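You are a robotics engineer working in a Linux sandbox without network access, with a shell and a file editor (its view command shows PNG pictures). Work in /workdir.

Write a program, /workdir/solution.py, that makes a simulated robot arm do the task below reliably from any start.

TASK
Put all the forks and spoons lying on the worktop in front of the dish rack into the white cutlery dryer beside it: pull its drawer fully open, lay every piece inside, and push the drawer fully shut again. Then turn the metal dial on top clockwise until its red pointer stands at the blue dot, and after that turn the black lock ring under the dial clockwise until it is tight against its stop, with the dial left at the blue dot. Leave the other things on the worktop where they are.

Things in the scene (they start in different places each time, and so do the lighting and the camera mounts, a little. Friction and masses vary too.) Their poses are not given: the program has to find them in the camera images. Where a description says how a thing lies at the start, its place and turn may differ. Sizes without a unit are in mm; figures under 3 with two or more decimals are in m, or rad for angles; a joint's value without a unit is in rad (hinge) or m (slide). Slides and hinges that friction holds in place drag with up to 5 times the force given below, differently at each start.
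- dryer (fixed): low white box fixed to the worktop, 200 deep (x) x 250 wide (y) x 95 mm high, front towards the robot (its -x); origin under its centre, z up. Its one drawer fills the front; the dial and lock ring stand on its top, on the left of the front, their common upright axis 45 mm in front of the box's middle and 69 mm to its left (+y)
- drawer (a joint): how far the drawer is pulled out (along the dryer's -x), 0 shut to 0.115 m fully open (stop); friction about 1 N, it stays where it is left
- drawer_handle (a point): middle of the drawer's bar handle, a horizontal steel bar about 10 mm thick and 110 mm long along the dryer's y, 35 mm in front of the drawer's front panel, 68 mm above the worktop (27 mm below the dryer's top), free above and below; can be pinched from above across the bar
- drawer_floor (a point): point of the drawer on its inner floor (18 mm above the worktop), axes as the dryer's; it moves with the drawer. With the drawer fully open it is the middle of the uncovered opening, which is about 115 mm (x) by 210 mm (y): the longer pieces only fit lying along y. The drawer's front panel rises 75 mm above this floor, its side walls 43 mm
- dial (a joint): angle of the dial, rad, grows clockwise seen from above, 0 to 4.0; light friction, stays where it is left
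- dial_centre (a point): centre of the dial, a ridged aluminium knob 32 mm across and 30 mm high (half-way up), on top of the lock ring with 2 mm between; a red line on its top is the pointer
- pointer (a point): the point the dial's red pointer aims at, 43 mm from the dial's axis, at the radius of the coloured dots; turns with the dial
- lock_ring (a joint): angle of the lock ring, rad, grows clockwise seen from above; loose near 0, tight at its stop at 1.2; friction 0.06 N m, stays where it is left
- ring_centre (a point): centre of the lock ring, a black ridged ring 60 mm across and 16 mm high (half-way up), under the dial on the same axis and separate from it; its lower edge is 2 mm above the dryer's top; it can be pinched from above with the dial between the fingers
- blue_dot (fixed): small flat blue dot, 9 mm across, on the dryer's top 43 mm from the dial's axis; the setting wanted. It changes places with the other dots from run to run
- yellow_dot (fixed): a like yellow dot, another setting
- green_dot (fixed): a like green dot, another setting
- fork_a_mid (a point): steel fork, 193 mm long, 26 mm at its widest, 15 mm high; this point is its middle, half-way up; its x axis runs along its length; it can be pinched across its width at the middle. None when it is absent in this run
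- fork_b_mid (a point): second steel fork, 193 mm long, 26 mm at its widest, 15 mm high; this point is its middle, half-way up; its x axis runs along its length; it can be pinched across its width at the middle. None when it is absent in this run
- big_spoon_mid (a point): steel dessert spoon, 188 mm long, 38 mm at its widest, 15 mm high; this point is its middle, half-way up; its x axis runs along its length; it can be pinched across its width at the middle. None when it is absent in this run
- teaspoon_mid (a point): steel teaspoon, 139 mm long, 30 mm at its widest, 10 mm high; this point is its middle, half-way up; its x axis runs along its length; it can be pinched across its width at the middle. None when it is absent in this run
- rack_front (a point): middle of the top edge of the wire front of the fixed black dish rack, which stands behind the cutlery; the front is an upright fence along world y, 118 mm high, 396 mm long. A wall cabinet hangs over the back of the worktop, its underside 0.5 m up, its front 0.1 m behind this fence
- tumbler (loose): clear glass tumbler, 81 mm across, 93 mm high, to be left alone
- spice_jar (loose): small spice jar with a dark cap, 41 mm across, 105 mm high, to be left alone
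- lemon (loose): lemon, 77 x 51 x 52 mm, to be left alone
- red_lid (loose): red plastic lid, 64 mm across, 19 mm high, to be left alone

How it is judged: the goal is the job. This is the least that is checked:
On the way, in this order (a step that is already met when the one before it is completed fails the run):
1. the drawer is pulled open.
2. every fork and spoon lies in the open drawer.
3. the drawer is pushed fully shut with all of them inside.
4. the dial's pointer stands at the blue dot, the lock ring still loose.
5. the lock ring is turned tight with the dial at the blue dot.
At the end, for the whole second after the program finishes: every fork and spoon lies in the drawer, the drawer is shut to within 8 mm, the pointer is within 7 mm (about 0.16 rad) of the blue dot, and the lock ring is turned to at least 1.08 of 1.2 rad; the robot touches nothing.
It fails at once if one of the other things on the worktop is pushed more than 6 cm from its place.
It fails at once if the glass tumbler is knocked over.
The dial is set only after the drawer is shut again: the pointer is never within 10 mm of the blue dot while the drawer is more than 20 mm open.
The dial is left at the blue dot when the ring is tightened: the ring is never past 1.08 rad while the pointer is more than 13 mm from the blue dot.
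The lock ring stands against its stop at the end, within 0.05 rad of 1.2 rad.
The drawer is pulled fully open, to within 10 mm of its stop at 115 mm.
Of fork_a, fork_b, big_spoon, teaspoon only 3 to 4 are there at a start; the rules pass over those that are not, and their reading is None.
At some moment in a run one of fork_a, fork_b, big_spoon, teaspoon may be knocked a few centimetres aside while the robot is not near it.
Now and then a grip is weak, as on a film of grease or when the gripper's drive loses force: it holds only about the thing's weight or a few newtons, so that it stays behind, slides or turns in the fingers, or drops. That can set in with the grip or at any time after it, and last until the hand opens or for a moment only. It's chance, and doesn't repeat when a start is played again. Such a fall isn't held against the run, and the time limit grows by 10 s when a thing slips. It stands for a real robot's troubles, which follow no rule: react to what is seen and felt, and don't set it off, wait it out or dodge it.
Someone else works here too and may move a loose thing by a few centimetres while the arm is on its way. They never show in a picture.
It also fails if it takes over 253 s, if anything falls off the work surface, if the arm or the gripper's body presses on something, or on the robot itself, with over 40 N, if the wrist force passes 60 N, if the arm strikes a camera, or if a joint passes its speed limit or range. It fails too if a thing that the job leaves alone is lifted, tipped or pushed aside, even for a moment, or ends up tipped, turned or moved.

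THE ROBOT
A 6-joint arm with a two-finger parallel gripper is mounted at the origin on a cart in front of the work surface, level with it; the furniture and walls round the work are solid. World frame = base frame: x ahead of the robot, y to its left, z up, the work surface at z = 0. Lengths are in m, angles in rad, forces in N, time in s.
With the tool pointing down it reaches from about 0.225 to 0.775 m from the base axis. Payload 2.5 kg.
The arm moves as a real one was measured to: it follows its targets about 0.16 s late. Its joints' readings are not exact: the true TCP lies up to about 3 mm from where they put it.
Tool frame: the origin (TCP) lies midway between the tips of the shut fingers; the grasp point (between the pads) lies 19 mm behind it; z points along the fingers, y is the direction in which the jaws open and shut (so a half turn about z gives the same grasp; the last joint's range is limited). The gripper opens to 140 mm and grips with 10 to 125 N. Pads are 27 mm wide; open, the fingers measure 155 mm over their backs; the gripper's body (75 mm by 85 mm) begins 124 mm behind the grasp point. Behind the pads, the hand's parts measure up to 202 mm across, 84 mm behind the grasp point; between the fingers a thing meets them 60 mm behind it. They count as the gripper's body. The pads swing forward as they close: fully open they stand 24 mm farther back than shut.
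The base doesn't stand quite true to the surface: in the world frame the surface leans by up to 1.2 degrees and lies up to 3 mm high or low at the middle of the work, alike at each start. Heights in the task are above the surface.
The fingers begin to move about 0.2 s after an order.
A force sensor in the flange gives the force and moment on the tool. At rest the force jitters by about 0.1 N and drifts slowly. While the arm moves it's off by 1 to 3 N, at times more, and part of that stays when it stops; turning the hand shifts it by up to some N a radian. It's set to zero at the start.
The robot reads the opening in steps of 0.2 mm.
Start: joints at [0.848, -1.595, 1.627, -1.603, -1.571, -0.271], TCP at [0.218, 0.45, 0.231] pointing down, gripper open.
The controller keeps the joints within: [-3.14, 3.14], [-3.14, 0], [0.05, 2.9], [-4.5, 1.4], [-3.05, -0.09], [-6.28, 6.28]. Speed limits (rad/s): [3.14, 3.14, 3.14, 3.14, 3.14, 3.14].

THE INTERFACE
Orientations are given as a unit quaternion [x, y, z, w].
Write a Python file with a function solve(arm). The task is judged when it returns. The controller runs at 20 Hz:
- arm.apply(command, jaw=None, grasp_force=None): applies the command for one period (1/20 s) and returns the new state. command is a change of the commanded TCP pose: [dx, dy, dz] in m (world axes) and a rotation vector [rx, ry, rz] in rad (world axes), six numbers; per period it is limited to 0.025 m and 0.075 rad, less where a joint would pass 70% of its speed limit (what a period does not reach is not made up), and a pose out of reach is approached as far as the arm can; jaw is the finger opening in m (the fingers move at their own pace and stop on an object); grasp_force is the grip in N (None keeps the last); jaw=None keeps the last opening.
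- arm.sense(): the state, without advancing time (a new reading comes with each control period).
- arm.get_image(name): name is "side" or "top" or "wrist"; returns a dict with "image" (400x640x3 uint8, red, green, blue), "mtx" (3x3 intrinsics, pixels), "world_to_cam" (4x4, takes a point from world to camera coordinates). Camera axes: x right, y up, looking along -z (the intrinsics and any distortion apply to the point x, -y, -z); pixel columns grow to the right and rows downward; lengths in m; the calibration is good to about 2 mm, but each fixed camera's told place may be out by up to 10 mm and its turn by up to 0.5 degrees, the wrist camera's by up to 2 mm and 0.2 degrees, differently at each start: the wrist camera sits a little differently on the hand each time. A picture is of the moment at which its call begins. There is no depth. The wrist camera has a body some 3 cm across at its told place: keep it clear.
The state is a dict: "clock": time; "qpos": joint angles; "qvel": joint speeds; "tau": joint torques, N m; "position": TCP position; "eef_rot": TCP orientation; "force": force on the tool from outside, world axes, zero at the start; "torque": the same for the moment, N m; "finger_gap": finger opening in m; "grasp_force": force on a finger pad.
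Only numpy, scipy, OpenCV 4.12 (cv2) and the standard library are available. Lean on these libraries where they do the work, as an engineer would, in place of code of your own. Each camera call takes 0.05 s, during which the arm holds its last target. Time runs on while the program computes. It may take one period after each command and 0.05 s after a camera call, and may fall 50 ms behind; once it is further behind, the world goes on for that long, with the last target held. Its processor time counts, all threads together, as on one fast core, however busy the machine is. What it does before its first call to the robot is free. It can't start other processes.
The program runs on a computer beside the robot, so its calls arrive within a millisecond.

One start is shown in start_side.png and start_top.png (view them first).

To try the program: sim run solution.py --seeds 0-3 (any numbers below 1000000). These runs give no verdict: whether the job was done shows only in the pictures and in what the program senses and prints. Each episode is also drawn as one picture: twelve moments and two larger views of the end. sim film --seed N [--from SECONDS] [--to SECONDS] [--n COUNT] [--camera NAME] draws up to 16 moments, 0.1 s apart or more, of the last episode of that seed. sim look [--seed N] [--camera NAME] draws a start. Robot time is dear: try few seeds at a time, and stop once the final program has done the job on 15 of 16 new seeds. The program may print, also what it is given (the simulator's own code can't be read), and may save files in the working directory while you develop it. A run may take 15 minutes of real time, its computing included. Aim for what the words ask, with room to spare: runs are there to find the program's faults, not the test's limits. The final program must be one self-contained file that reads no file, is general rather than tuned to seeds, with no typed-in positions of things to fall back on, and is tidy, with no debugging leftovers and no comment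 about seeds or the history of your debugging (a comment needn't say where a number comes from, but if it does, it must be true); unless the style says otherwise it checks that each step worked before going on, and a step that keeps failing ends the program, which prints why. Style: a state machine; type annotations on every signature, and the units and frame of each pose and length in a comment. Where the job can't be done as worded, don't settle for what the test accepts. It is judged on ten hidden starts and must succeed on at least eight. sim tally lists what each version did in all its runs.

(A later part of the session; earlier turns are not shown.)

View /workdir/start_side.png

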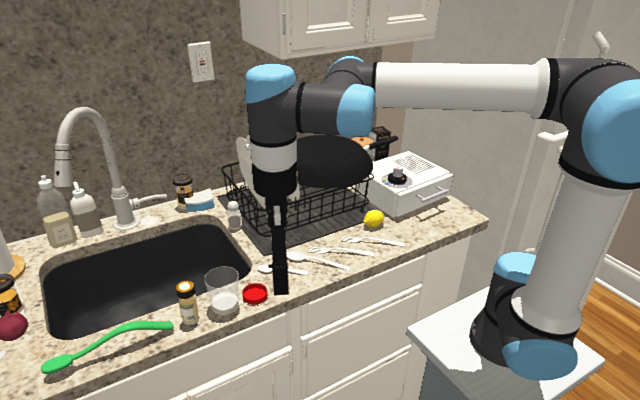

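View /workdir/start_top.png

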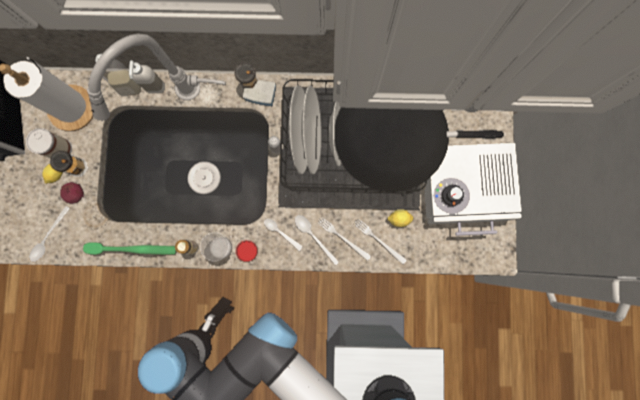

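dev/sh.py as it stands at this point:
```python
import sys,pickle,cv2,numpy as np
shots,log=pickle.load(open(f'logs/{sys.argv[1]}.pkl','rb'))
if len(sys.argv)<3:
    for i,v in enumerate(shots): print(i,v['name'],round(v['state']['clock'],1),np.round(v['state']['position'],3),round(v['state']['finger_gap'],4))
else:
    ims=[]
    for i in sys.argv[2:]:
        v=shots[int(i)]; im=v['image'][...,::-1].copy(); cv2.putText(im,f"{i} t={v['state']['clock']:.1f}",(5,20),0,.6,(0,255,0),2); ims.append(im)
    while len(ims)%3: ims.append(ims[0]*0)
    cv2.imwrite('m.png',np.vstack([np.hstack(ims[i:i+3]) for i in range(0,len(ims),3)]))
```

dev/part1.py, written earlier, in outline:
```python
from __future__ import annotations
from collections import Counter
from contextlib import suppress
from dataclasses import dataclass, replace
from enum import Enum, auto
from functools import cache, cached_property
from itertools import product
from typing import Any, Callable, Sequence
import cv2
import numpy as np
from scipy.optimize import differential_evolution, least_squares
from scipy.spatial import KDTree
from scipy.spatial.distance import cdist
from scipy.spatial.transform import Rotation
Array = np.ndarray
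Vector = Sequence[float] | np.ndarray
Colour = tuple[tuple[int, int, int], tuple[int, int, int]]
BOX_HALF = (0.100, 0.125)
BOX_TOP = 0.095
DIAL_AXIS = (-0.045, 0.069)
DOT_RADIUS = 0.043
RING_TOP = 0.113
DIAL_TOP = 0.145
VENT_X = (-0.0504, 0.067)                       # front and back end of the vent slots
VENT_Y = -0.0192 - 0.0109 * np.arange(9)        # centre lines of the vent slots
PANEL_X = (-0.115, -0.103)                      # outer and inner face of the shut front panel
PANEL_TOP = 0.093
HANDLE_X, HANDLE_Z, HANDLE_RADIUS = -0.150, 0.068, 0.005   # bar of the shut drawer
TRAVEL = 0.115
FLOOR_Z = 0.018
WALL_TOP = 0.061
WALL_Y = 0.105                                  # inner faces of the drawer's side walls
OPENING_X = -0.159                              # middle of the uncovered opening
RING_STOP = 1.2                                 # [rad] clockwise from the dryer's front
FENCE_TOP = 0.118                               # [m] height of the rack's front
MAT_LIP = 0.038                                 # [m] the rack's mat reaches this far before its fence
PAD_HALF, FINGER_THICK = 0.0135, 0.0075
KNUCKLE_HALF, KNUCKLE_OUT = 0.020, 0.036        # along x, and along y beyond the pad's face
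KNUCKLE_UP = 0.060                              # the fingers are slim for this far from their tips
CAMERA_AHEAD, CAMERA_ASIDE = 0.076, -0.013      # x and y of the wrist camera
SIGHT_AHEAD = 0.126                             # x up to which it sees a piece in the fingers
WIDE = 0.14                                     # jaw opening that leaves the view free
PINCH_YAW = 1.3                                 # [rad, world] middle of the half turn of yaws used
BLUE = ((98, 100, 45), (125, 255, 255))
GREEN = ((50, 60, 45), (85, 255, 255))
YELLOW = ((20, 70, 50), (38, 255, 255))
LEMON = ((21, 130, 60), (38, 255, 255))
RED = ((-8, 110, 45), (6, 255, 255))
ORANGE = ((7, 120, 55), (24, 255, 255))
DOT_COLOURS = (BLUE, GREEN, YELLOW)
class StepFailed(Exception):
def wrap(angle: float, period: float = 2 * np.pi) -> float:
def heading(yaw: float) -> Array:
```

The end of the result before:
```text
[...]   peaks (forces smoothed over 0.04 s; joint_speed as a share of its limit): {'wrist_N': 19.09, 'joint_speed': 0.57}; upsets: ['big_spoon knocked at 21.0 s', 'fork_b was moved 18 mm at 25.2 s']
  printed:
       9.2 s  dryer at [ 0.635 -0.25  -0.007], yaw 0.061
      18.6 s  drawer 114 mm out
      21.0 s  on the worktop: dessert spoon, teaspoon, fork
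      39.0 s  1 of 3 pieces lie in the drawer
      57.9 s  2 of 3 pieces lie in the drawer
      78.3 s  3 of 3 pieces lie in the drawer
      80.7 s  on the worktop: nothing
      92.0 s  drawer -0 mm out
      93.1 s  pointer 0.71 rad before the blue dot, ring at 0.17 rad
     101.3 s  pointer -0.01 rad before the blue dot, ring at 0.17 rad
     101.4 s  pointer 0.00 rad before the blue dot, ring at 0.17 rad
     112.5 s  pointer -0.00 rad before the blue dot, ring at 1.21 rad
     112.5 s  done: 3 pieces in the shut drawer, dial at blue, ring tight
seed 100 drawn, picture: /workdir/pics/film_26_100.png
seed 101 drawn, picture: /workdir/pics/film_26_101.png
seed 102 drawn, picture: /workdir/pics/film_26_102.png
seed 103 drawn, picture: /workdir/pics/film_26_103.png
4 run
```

```bash
cd /workdir; sim run solution.py --seeds 104-109 | grep -v "pointer.*ring at 0\.\|dryer at"; cat > dev/ends.py <<'E'
import sys,glob,cv2,numpy as np,os,subprocess
rows=[]
for s in sys.argv[1:]:
    f=max(glob.glob(f'/workdir/pics/film_*_{s}.png'),key=os.path.getmtime); im=cv2.imread(f)
    subprocess.run(['sim','look','--seed',s,'--camera','top'],capture_output=True); st=cv2.resize(cv2.imread(f'/workdir/pics/look_{s}.png'),(600,375))
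    h=im.shape[0]; end=im[675:]
    t=np.hstack([cv2.resize(st[130:280,140:520],(456,180)),cv2.resize(end[150:330,600+100:1200-20],(480,180)),cv2.resize(end[50:260,170:420],(214,180))]); cv2.putText(t,s,(5,20),0,.7,(0,255,0),2); rows.append(t)
cv2.imwrite('/workdir/dev/m.png',np.vstack(rows))
E
python3 dev/ends.py 100 101 102 103 104 105 106 107 108 109
```

View /workdir/dev/m.png

```text
seed 104: ran (145.83 s, 6.08 s of it while the program computed)
  peaks (forces smoothed over 0.04 s; joint_speed as a share of its limit): {'wrist_N': 20.28, 'joint_speed': 0.57}; upsets: ['fork_a knocked at 30.5 s']
  printed:
      18.4 s  drawer 114 mm out
      20.8 s  on the worktop: dessert spoon, teaspoon, fork, fork
      30.7 s  CARRY failed: the teaspoon slipped out of the fingers
      36.4 s  on the worktop: dessert spoon, teaspoon, fork, fork
      53.7 s  1 of 4 pieces lie in the drawer
      72.3 s  2 of 4 pieces lie in the drawer
      90.8 s  3 of 4 pieces lie in the drawer
     109.6 s  4 of 4 pieces lie in the drawer
     112.0 s  on the worktop: nothing
     123.3 s  drawer -0 mm out
     144.5 s  pointer -0.01 rad before the blue dot, ring at 1.21 rad
     144.5 s  done: 4 pieces in the shut drawer, dial at blue, ring tight
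seed 105: ran (135.47 s, 5.92 s of it while the program computed)
  peaks (forces smoothed over 0.04 s; joint_speed as a share of its limit): {'wrist_N': 21.28, 'joint_speed': 0.56}; upsets: ['fork_b knocked at 26.2 s', 'fork_a was moved 29 mm at 35.1 s']
  printed:
      18.7 s  drawer 114 mm out
      21.1 s  on the worktop: fork, fork, dessert spoon
      32.9 s  CARRY failed: the dessert spoon has slid or turned in the fingers
      41.7 s  on the worktop: fork, dessert spoon, fork
      59.7 s  1 of 3 pieces lie in the drawer
      78.8 s  2 of 3 pieces lie in the drawer
      98.0 s  3 of 3 pieces lie in the drawer
     100.4 s  on the worktop: nothing
     111.6 s  drawer -0 mm out
     134.1 s  pointer 0.02 rad before the blue dot, ring at 1.21 rad
     134.1 s  done: 3 pieces in the shut drawer, dial at blue, ring tight
seed 106: ran (132.87 s, 4.33 s of it while the program computed)
  peaks (forces smoothed over 0.04 s; joint_speed as a share of its limit): {'wrist_N': 22.89, 'joint_speed': 0.56}; upsets: ['fork_b knocked at 40.6 s']
  printed:
      18.6 s  drawer 115 mm out
      21.0 s  on the worktop: fork, teaspoon, fork, dessert spoon
      38.8 s  1 of 4 pieces lie in the drawer
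      59.0 s  2 of 4 pieces lie in the drawer
      77.6 s  3 of 4 pieces lie in the drawer
      96.9 s  4 of 4 pieces lie in the drawer
      99.3 s  on the worktop: nothing
     110.7 s  drawer -1 mm out
     131.5 s  pointer -0.00 rad before the blue dot, ring at 1.20 rad
     131.5 s  done: 4 pieces in the shut drawer, dial at blue, ring tight
seed 107: ran (131.84 s, 4.44 s of it while the program computed)
  peaks (forces smoothed over 0.04 s; joint_speed as a share of its limit): {'wrist_N': 19.93, 'joint_speed': 0.55}; upsets: ['fork_b knocked at 49.8 s']
  printed:
      18.6 s  drawer 114 mm out
      21.1 s  on the worktop: teaspoon, dessert spoon, fork, fork
      39.2 s  1 of 4 pieces lie in the drawer
      58.0 s  2 of 4 pieces lie in the drawer
      77.8 s  3 of 4 pieces lie in the drawer
      96.5 s  4 of 4 pieces lie in the drawer
      98.9 s  on the worktop: nothing
     110.4 s  drawer -0 mm out
     130.5 s  pointer -0.00 rad before the blue dot, ring at 1.21 rad
     130.5 s  done: 4 pieces in the shut drawer, dial at blue, ring tight
seed 108: ran (131.52 s, 4.42 s of it while the program computed)
  peaks (forces smoothed over 0.04 s; joint_speed as a share of its limit): {'wrist_N': 21.47, 'joint_speed': 0.56}; upsets: ['fork_a was moved 27 mm at 24.2 s', 'fork_b knocked at 48.6 s']
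  printed:
      18.4 s  drawer 114 mm out
      20.8 s  on the worktop: fork, teaspoon, dessert spoon, fork
      38.1 s  1 of 4 pieces lie in the drawer
      56.6 s  2 of 4 pieces lie in the drawer
      76.4 s  3 of 4 pieces lie in the drawer
      95.8 s  4 of 4 pieces lie in the drawer
      98.2 s  on the worktop: nothing
     109.6 s  drawer -0 mm out
     130.2 s  pointer -0.01 rad before the blue dot, ring at 1.21 rad
     130.2 s  done: 4 pieces in the shut drawer, dial at blue, ring tight
seed 109: ran (111.26 s, 3.46 s of it while the program computed)
  peaks (forces smoothed over 0.04 s; joint_speed as a share of its limit): {'wrist_N': 21.92, 'joint_speed': 0.56}
  printed:
      19.0 s  drawer 114 mm out
      21.4 s  on the worktop: fork, teaspoon, fork
      38.6 s  1 of 3 pieces lie in the drawer
      56.7 s  2 of 3 pieces lie in the drawer
      75.2 s  3 of 3 pieces lie in the drawer
      77.6 s  on the worktop: nothing
      88.7 s  drawer -0 mm out
     109.9 s  pointer -0.01 rad before the blue dot, ring at 1.22 rad
     109.9 s  done: 3 pieces in the shut drawer, dial at blue, ring tight
seed 104 drawn, picture: /workdir/pics/film_32_104.png
seed 105 drawn, picture: /workdir/pics/film_32_105.png
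seed 106 drawn, picture: /workdir/pics/film_32_106.png
seed 107 drawn, picture: /workdir/pics/film_32_107.png
seed 108 drawn, picture: /workdir/pics/film_32_108.png
seed 109 drawn, picture: /workdir/pics/film_32_109.png
6 run
[ WARN:0@0.388] global loadsave.cpp:275 findDecoder imread_('/workdir/pics/look_100.png'): can't open/read file: check file path/integrity
Traceback (most recent call last):
  File "/workdir/dev/ends.py", line 5, in <module>
    subprocess.run(['sim','look','--seed',s,'--camera','top'],capture_output=True); st=cv2.resize(cv2.imread(f'/workdir/pics/look_{s}.png'),(600,375))
                                                                                       ~~~~~~~~~~^^^^^^^^^^^^^^^^^^^^^^^^^^^^^^^^^^^^^^^^^^^^^^^^^^^^^
cv2.error: OpenCV(4.12.0) /io/opencv/modules/imgproc/src/resize.cpp:4208: error: (-215:Assertion failed) !ssize.empty() in function 'resize'
```

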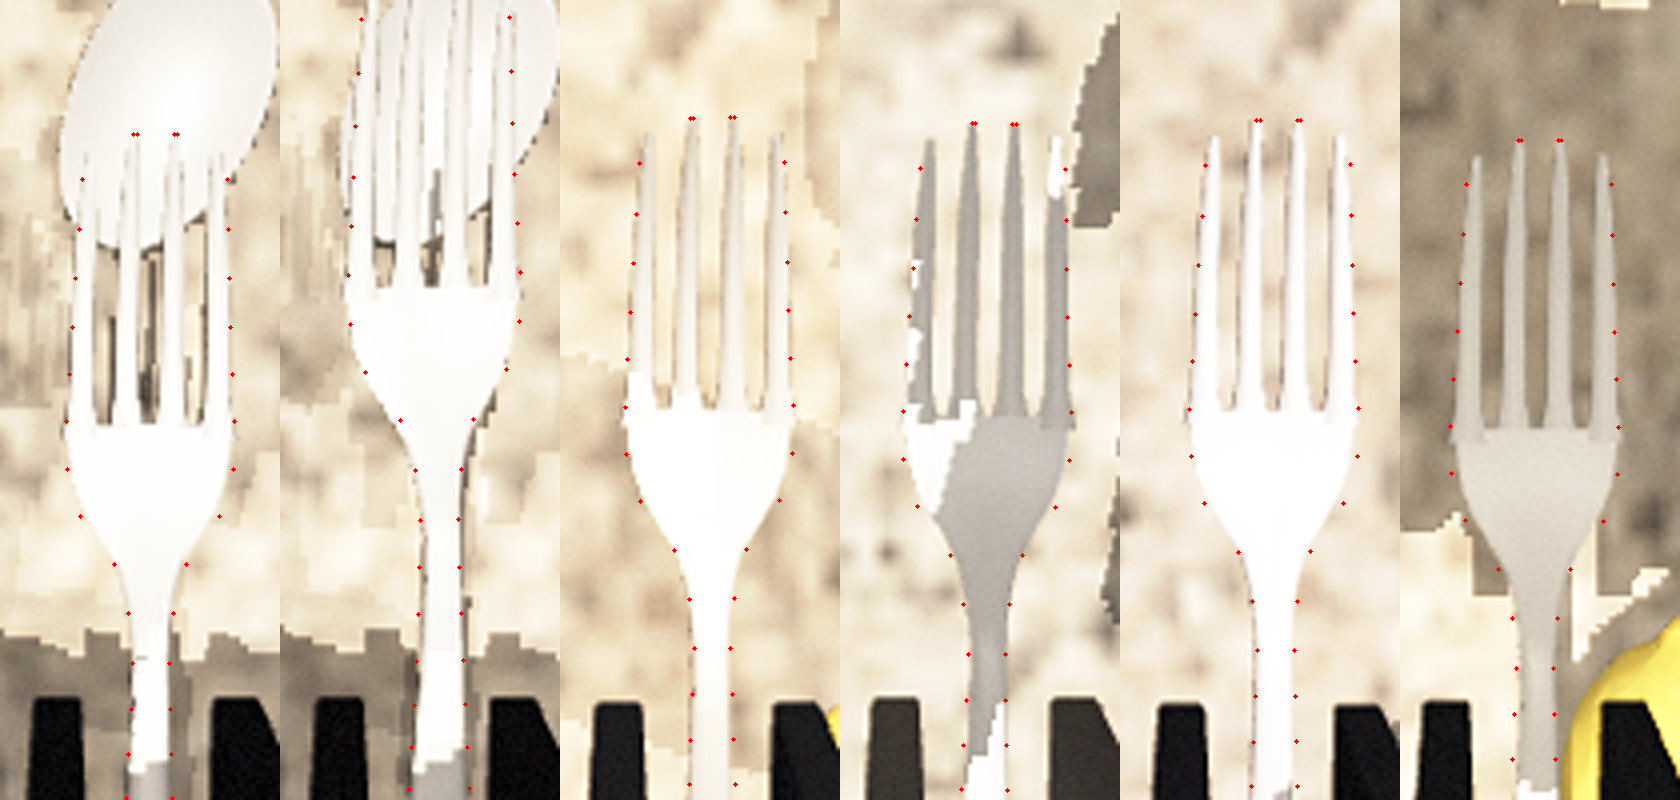

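```bash
cd /workdir; sed -i "s|subprocess.run(\['sim','look','--seed',s,'--camera','top'\],capture_output=True); st=cv2.resize(cv2.imread(f'/workdir/pics/look_{s}.png'),(600,375))|p=subprocess.run(['sim','look','--seed',s,'--camera','top'],capture_output=True,text=True).stdout.split()[-1]; st=cv2.resize(cv2.imread(p),(600,375))|" dev/ends.py; python3 dev/ends.py 100 101 102 103 104 105 106 107 108 109; a=$(sim film --seed 104 --from 27.5 --to 31 --n 8 --camera wrist | awk '{print $NF}'); b=$(sim film --seed 105 --from 28.5 --to 33 --n 8 --camera wrist| awk '{print $NF}'); python3 -c "
import cv2,numpy as np; cv2.imwrite('dev/m2.png',np.vstack([cv2.imread('$a'),cv2.imread('$b')]))"
```

View /workdir/dev/m.png

View /workdir/dev/m2.png

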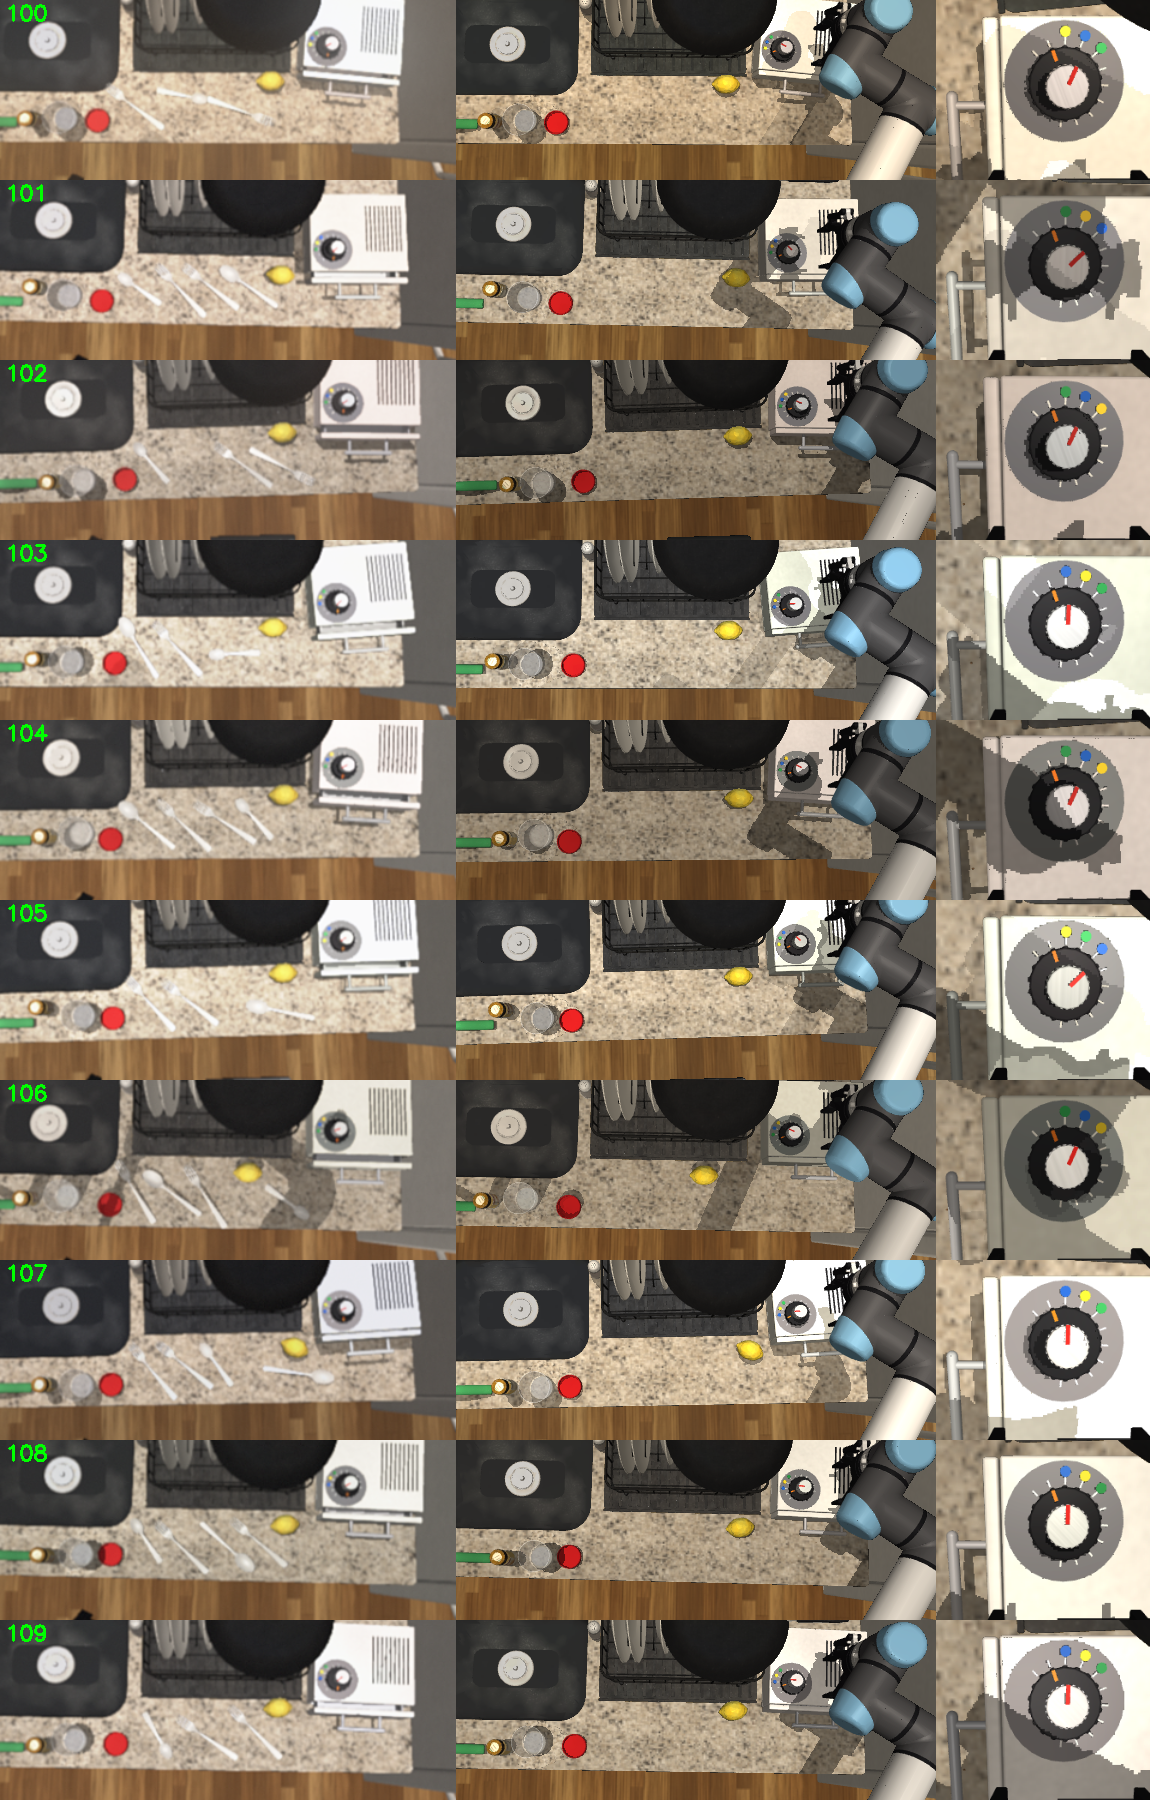

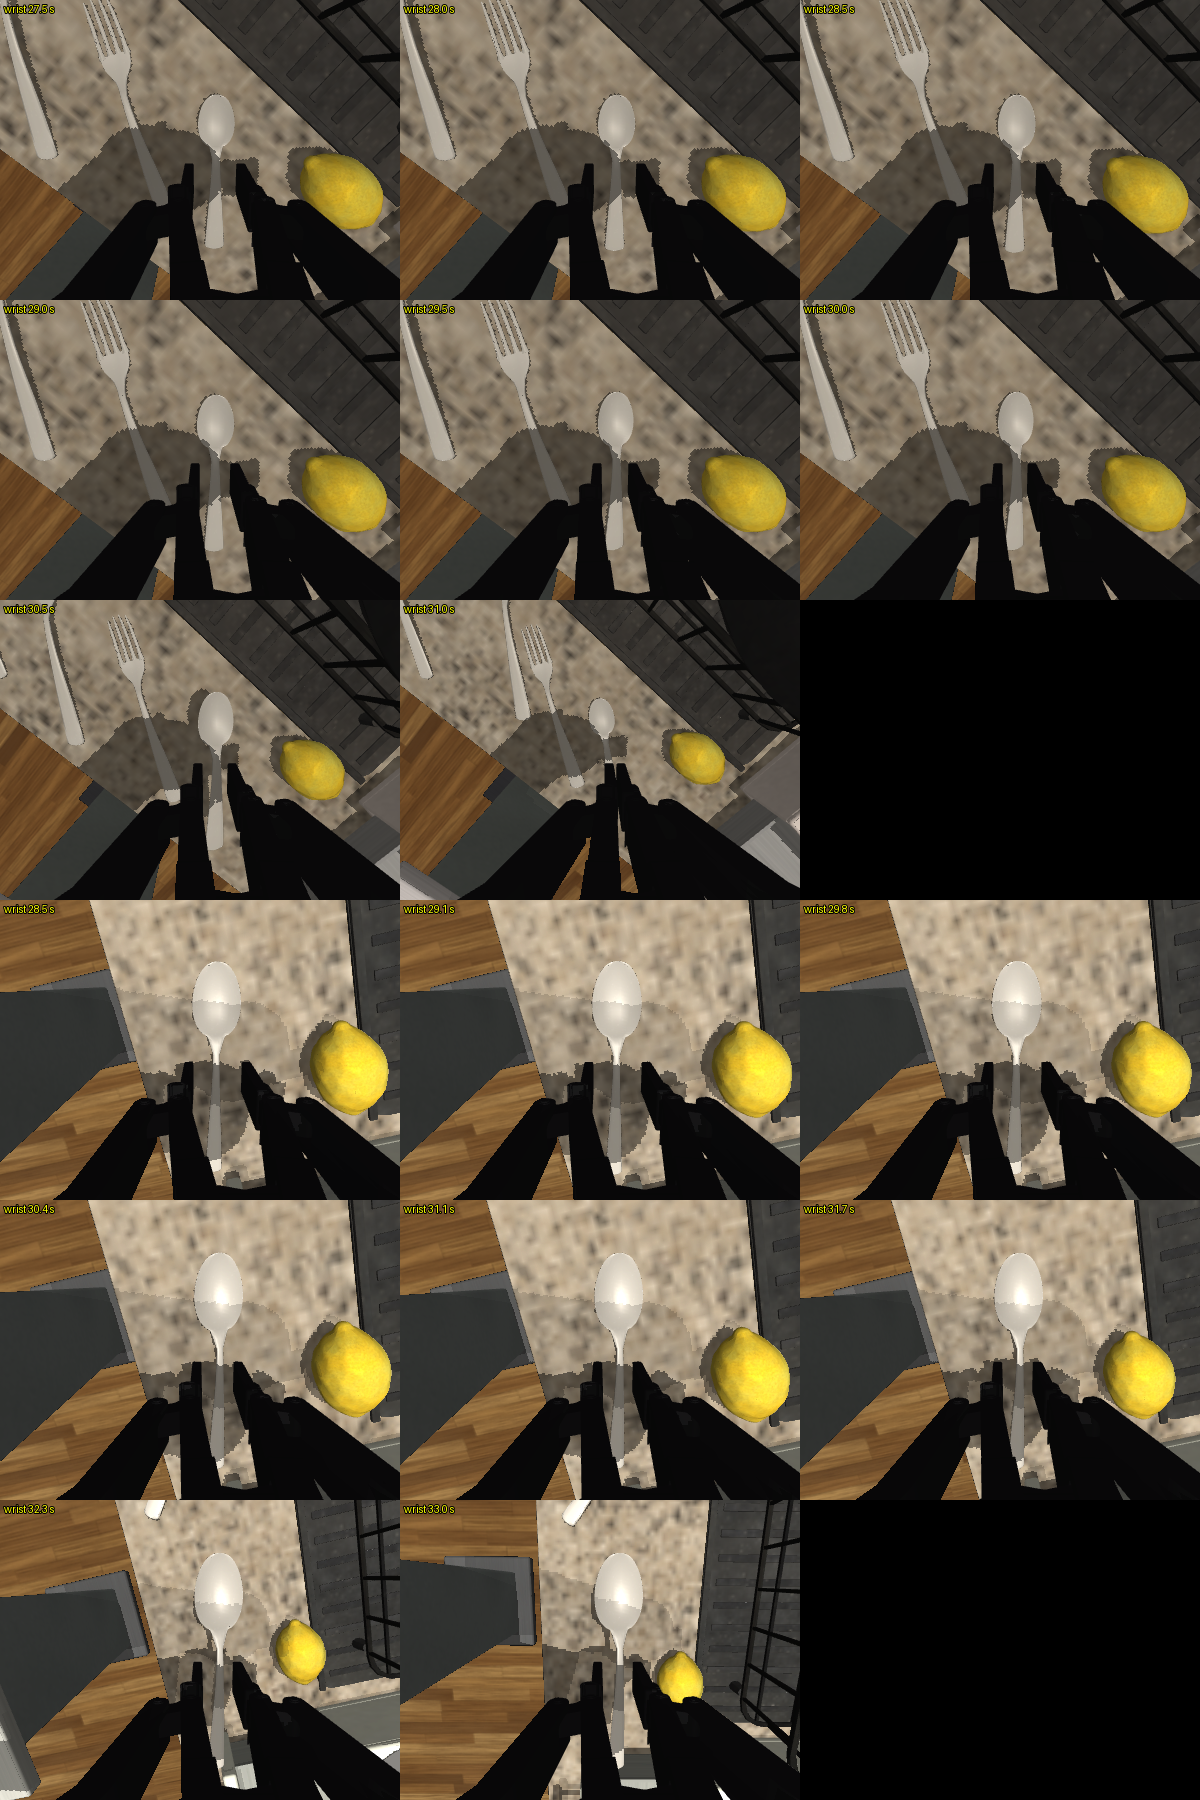

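```bash
cd /workdir; sim run solution.py --seeds 110-115 | grep -v "pointer.*ring at 0\.\|dryer at"; python3 dev/ends.py 110 111 112 113 114 115; sim tally solution.py
```

View /workdir/dev/m.png

```text
seed 110: stopped at 6.82 s: the arm or the gripper's body pressed on something with over 40 N (arm forearm on fridge_c6) (6.82 s)
  peaks (forces smoothed over 0.04 s; joint_speed as a share of its limit): {'wrist_N': 13.25, 'joint_speed': 0.32}
  printed:
       5.2 s  FIND_DRYER failed: a coloured mark on the dryer is not to be seen
seed 111: ran (115.14 s, 3.24 s of it while the program computed)
  peaks (forces smoothed over 0.04 s; joint_speed as a share of its limit): {'wrist_N': 19.87, 'joint_speed': 0.57}; upsets: ['fork_b knocked at 11.6 s']
  printed:
      18.6 s  drawer 115 mm out
      21.0 s  on the worktop: teaspoon, dessert spoon, fork
      39.9 s  1 of 3 pieces lie in the drawer
      58.0 s  2 of 3 pieces lie in the drawer
      77.3 s  3 of 3 pieces lie in the drawer
      79.7 s  on the worktop: nothing
      91.0 s  drawer 1 mm out
     113.8 s  pointer -0.01 rad before the blue dot, ring at 1.21 rad
     113.8 s  done: 3 pieces in the shut drawer, dial at blue, ring tight
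seed 112: ran (110.19 s, 3.29 s of it while the program computed)
  peaks (forces smoothed over 0.04 s; joint_speed as a share of its limit): {'wrist_N': 20.81, 'joint_speed': 0.59}; upsets: ['fork_a knocked at 48.4 s']
  printed:
      18.6 s  drawer 115 mm out
      21.0 s  on the worktop: dessert spoon, teaspoon, fork
      38.2 s  1 of 3 pieces lie in the drawer
      56.2 s  2 of 3 pieces lie in the drawer
      74.3 s  3 of 3 pieces lie in the drawer
      76.7 s  on the worktop: nothing
      87.7 s  drawer 0 mm out
     108.8 s  pointer 0.00 rad before the blue dot, ring at 1.21 rad
     108.8 s  done: 3 pieces in the shut drawer, dial at blue, ring tight
seed 113: ran (132.56 s, 3.76 s of it while the program computed)
  peaks (forces smoothed over 0.04 s; joint_speed as a share of its limit): {'wrist_N': 20.08, 'joint_speed': 0.57}
  printed:
      18.8 s  drawer 114 mm out
      21.1 s  on the worktop: teaspoon, fork, dessert spoon, fork
      39.4 s  1 of 4 pieces lie in the drawer
      57.6 s  2 of 4 pieces lie in the drawer
      76.3 s  3 of 4 pieces lie in the drawer
      95.1 s  4 of 4 pieces lie in the drawer
      97.5 s  on the worktop: nothing
     108.8 s  drawer 0 mm out
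     131.2 s  pointer -0.01 rad before the blue dot, ring at 1.21 rad
     131.2 s  done: 4 pieces in the shut drawer, dial at blue, ring tight
seed 114: ran (131.15 s, 3.95 s of it while the program computed)
  peaks (forces smoothed over 0.04 s; joint_speed as a share of its limit): {'wrist_N': 22.2, 'joint_speed': 0.57}; upsets: ['fork_a knocked at 8.0 s']
  printed:
      18.6 s  drawer 114 mm out
      21.0 s  on the worktop: teaspoon, fork, dessert spoon, fork
      39.3 s  1 of 4 pieces lie in the drawer
      57.6 s  2 of 4 pieces lie in the drawer
      75.9 s  3 of 4 pieces lie in the drawer
      95.0 s  4 of 4 pieces lie in the drawer
      97.4 s  on the worktop: nothing
     108.8 s  drawer 0 mm out
     129.8 s  pointer -0.01 rad before the blue dot, ring at 1.20 rad
     129.8 s  done: 4 pieces in the shut drawer, dial at blue, ring tight
seed 115: ran (137.14 s, 4.39 s of it while the program computed)
  peaks (forces smoothed over 0.04 s; joint_speed as a share of its limit): {'wrist_N': 19.9, 'joint_speed': 0.56}; upsets: ['fork_a knocked at 30.7 s']
  printed:
      18.2 s  drawer 114 mm out
      20.6 s  on the worktop: dessert spoon, fork, fork, teaspoon
      38.0 s  1 of 4 pieces lie in the drawer
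      56.1 s  2 of 4 pieces lie in the drawer
      74.8 s  3 of 4 pieces lie in the drawer
      98.9 s  4 of 4 pieces lie in the drawer
     101.3 s  on the worktop: nothing
     112.8 s  drawer -0 mm out
     135.8 s  pointer -0.00 rad before the blue dot, ring at 1.21 rad
     135.8 s  done: 4 pieces in the shut drawer, dial at blue, ring tight
seed 110 drawn, picture: /workdir/pics/film_38_110.png
seed 111 drawn, picture: /workdir/pics/film_38_111.png
seed 112 drawn, picture: /workdir/pics/film_38_112.png
seed 113 drawn, picture: /workdir/pics/film_38_113.png
seed 114 drawn, picture: /workdir/pics/film_38_114.png
seed 115 drawn, picture: /workdir/pics/film_38_115.png
6 run
version 1, dev/p0.py: 1 runs, on seeds 0; peak wrist force 0 N, highest fall 0 mm, largest shift of a thing to be left alone 0 mm
version 2, dev/p1.py: 3 runs, on seeds 4,6,8; peak wrist force 2 N, highest fall 0 mm, largest shift of a thing to be left alone 0 mm
version 3, dev/run.py: 1 runs, on seeds 6; peak wrist force 36 N, highest fall 59 mm, largest shift of a thing to be left alone 0 mm
version 4, dev/run.py: 4 runs, on seeds 10-11,20,23; peak wrist force 45 N, highest fall 0 mm, largest shift of a thing to be left alone 0 mm
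version 5, dev/run.py: 1 runs, on seeds 11; peak wrist force 57 N, highest fall 1 mm, largest shift of a thing to be left alone 11 mm
version 6, dev/run.py: 4 runs, on seeds 10,12,20,23; peak wrist force 22 N, highest fall 2 mm, largest shift of a thing to be left alone 3 mm
version 7, dev/inj1.py: 2 runs, on seeds 13,20; peak wrist force 63 N, highest fall 28 mm, largest shift of a thing to be left alone 0 mm
version 8, dev/inj1.py: 2 runs, on seeds 13,20; peak wrist force 22 N, highest fall 29 mm, largest shift of a thing to be left alone 0 mm
version 9, dev/inj2.py: 2 runs, on seeds 15,17; peak wrist force 23 N, highest fall 14 mm, largest shift of a thing to be left alone 0 mm
version 10, dev/inj2.py: 1 runs, on seeds 15; peak wrist force 19 N, highest fall 8 mm, largest shift of a thing to be left alone 1 mm
version 11, dev/inj3.py: 1 runs, on seeds 22; peak wrist force 22 N, highest fall 13 mm, largest shift of a thing to be left alone 0 mm
version 12, solution.py as it stands: 16 runs, on seeds 100-115; peak wrist force 23 N, highest fall 45 mm, largest shift of a thing to be left alone 0 mm
```

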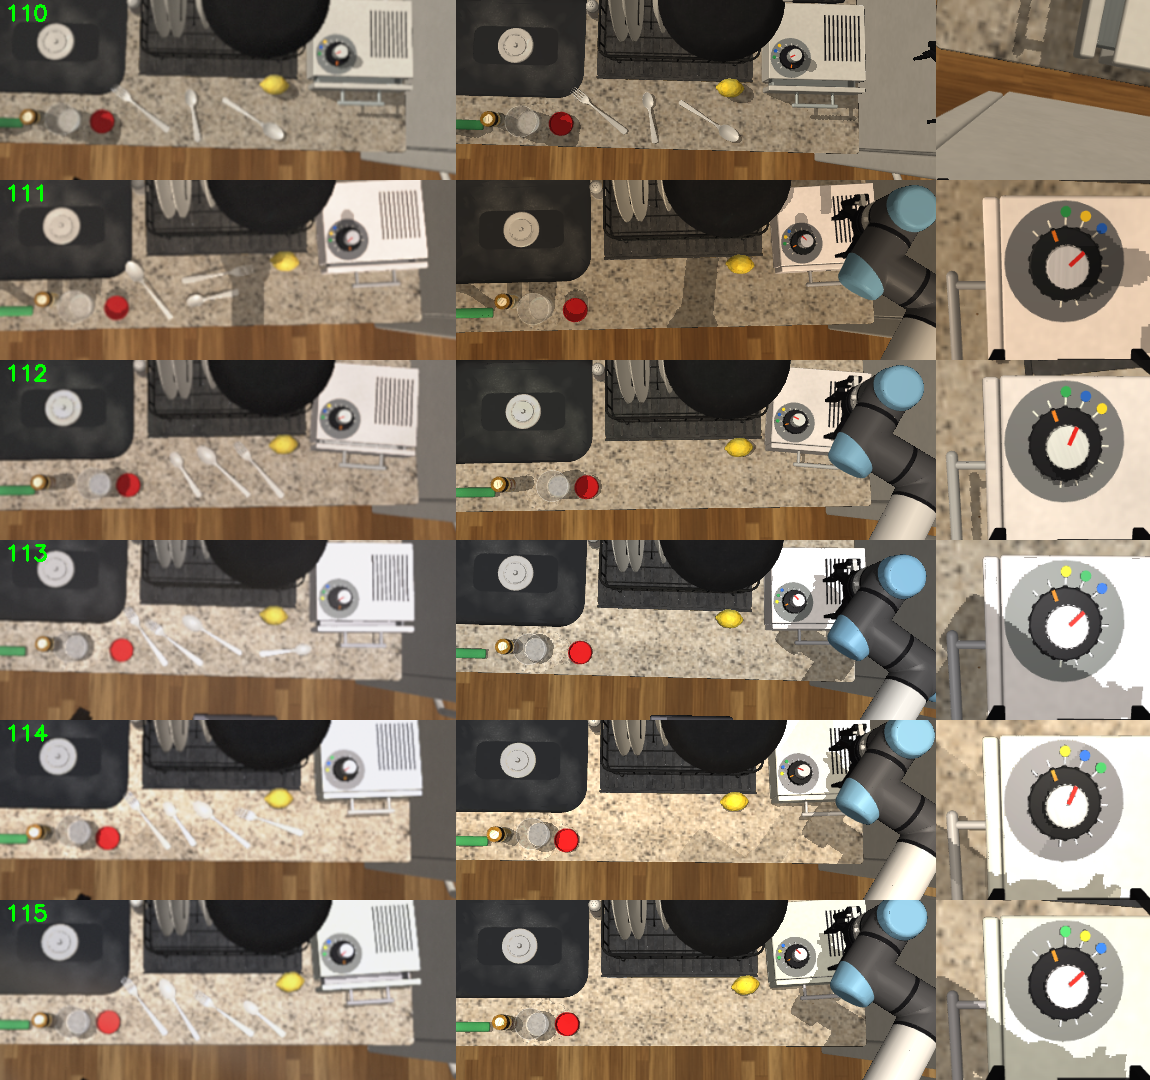

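```bash
cd /workdir/dev; (cat part1.py part2.py; echo "MOST_FAILURES=1; INJ=[]"; cat wrap.py) > run.py; cd ..; sim run dev/run.py --seeds 110 | tee /tmp/o; n=$(grep LOG /tmp/o | awk '{print $2}'); cd dev; python3 sh.py $n; python3 sh.py $n 0 1 2; python3 -c "
from part1 import *
import pickle
s,_=pickle.load(open('logs/$n.pkl','rb')); print(spot_dryer(View(s[0])))"
```

View /workdir/dev/m.png

```text
seed 110: ran (7.05 s, 0.05 s of it while the program computed)
  peaks (forces smoothed over 0.04 s; joint_speed as a share of its limit): {'wrist_N': 1.06, 'joint_speed': 0.32}
  printed:
       5.3 s  FIND_DRYER failed: a coloured mark on the dryer is not to be seen
       5.8 s  giving up: FIND_DRYER keeps failing
    LOG 75951170 end 5.75
seed 110 drawn, picture: /workdir/pics/film_39_110.png
1 run
0 top 0.1 [0.218 0.45  0.231] 0.1399
1 wrist 4.3 [ 0.481 -0.285  0.19 ] 0.1399
2 wrist 5.3 [ 0.566 -0.285  0.19 ] 0.1399
Frame(origin=array([ 0.638, -0.269,  0.   ]), yaw=np.float64(0.0))
```

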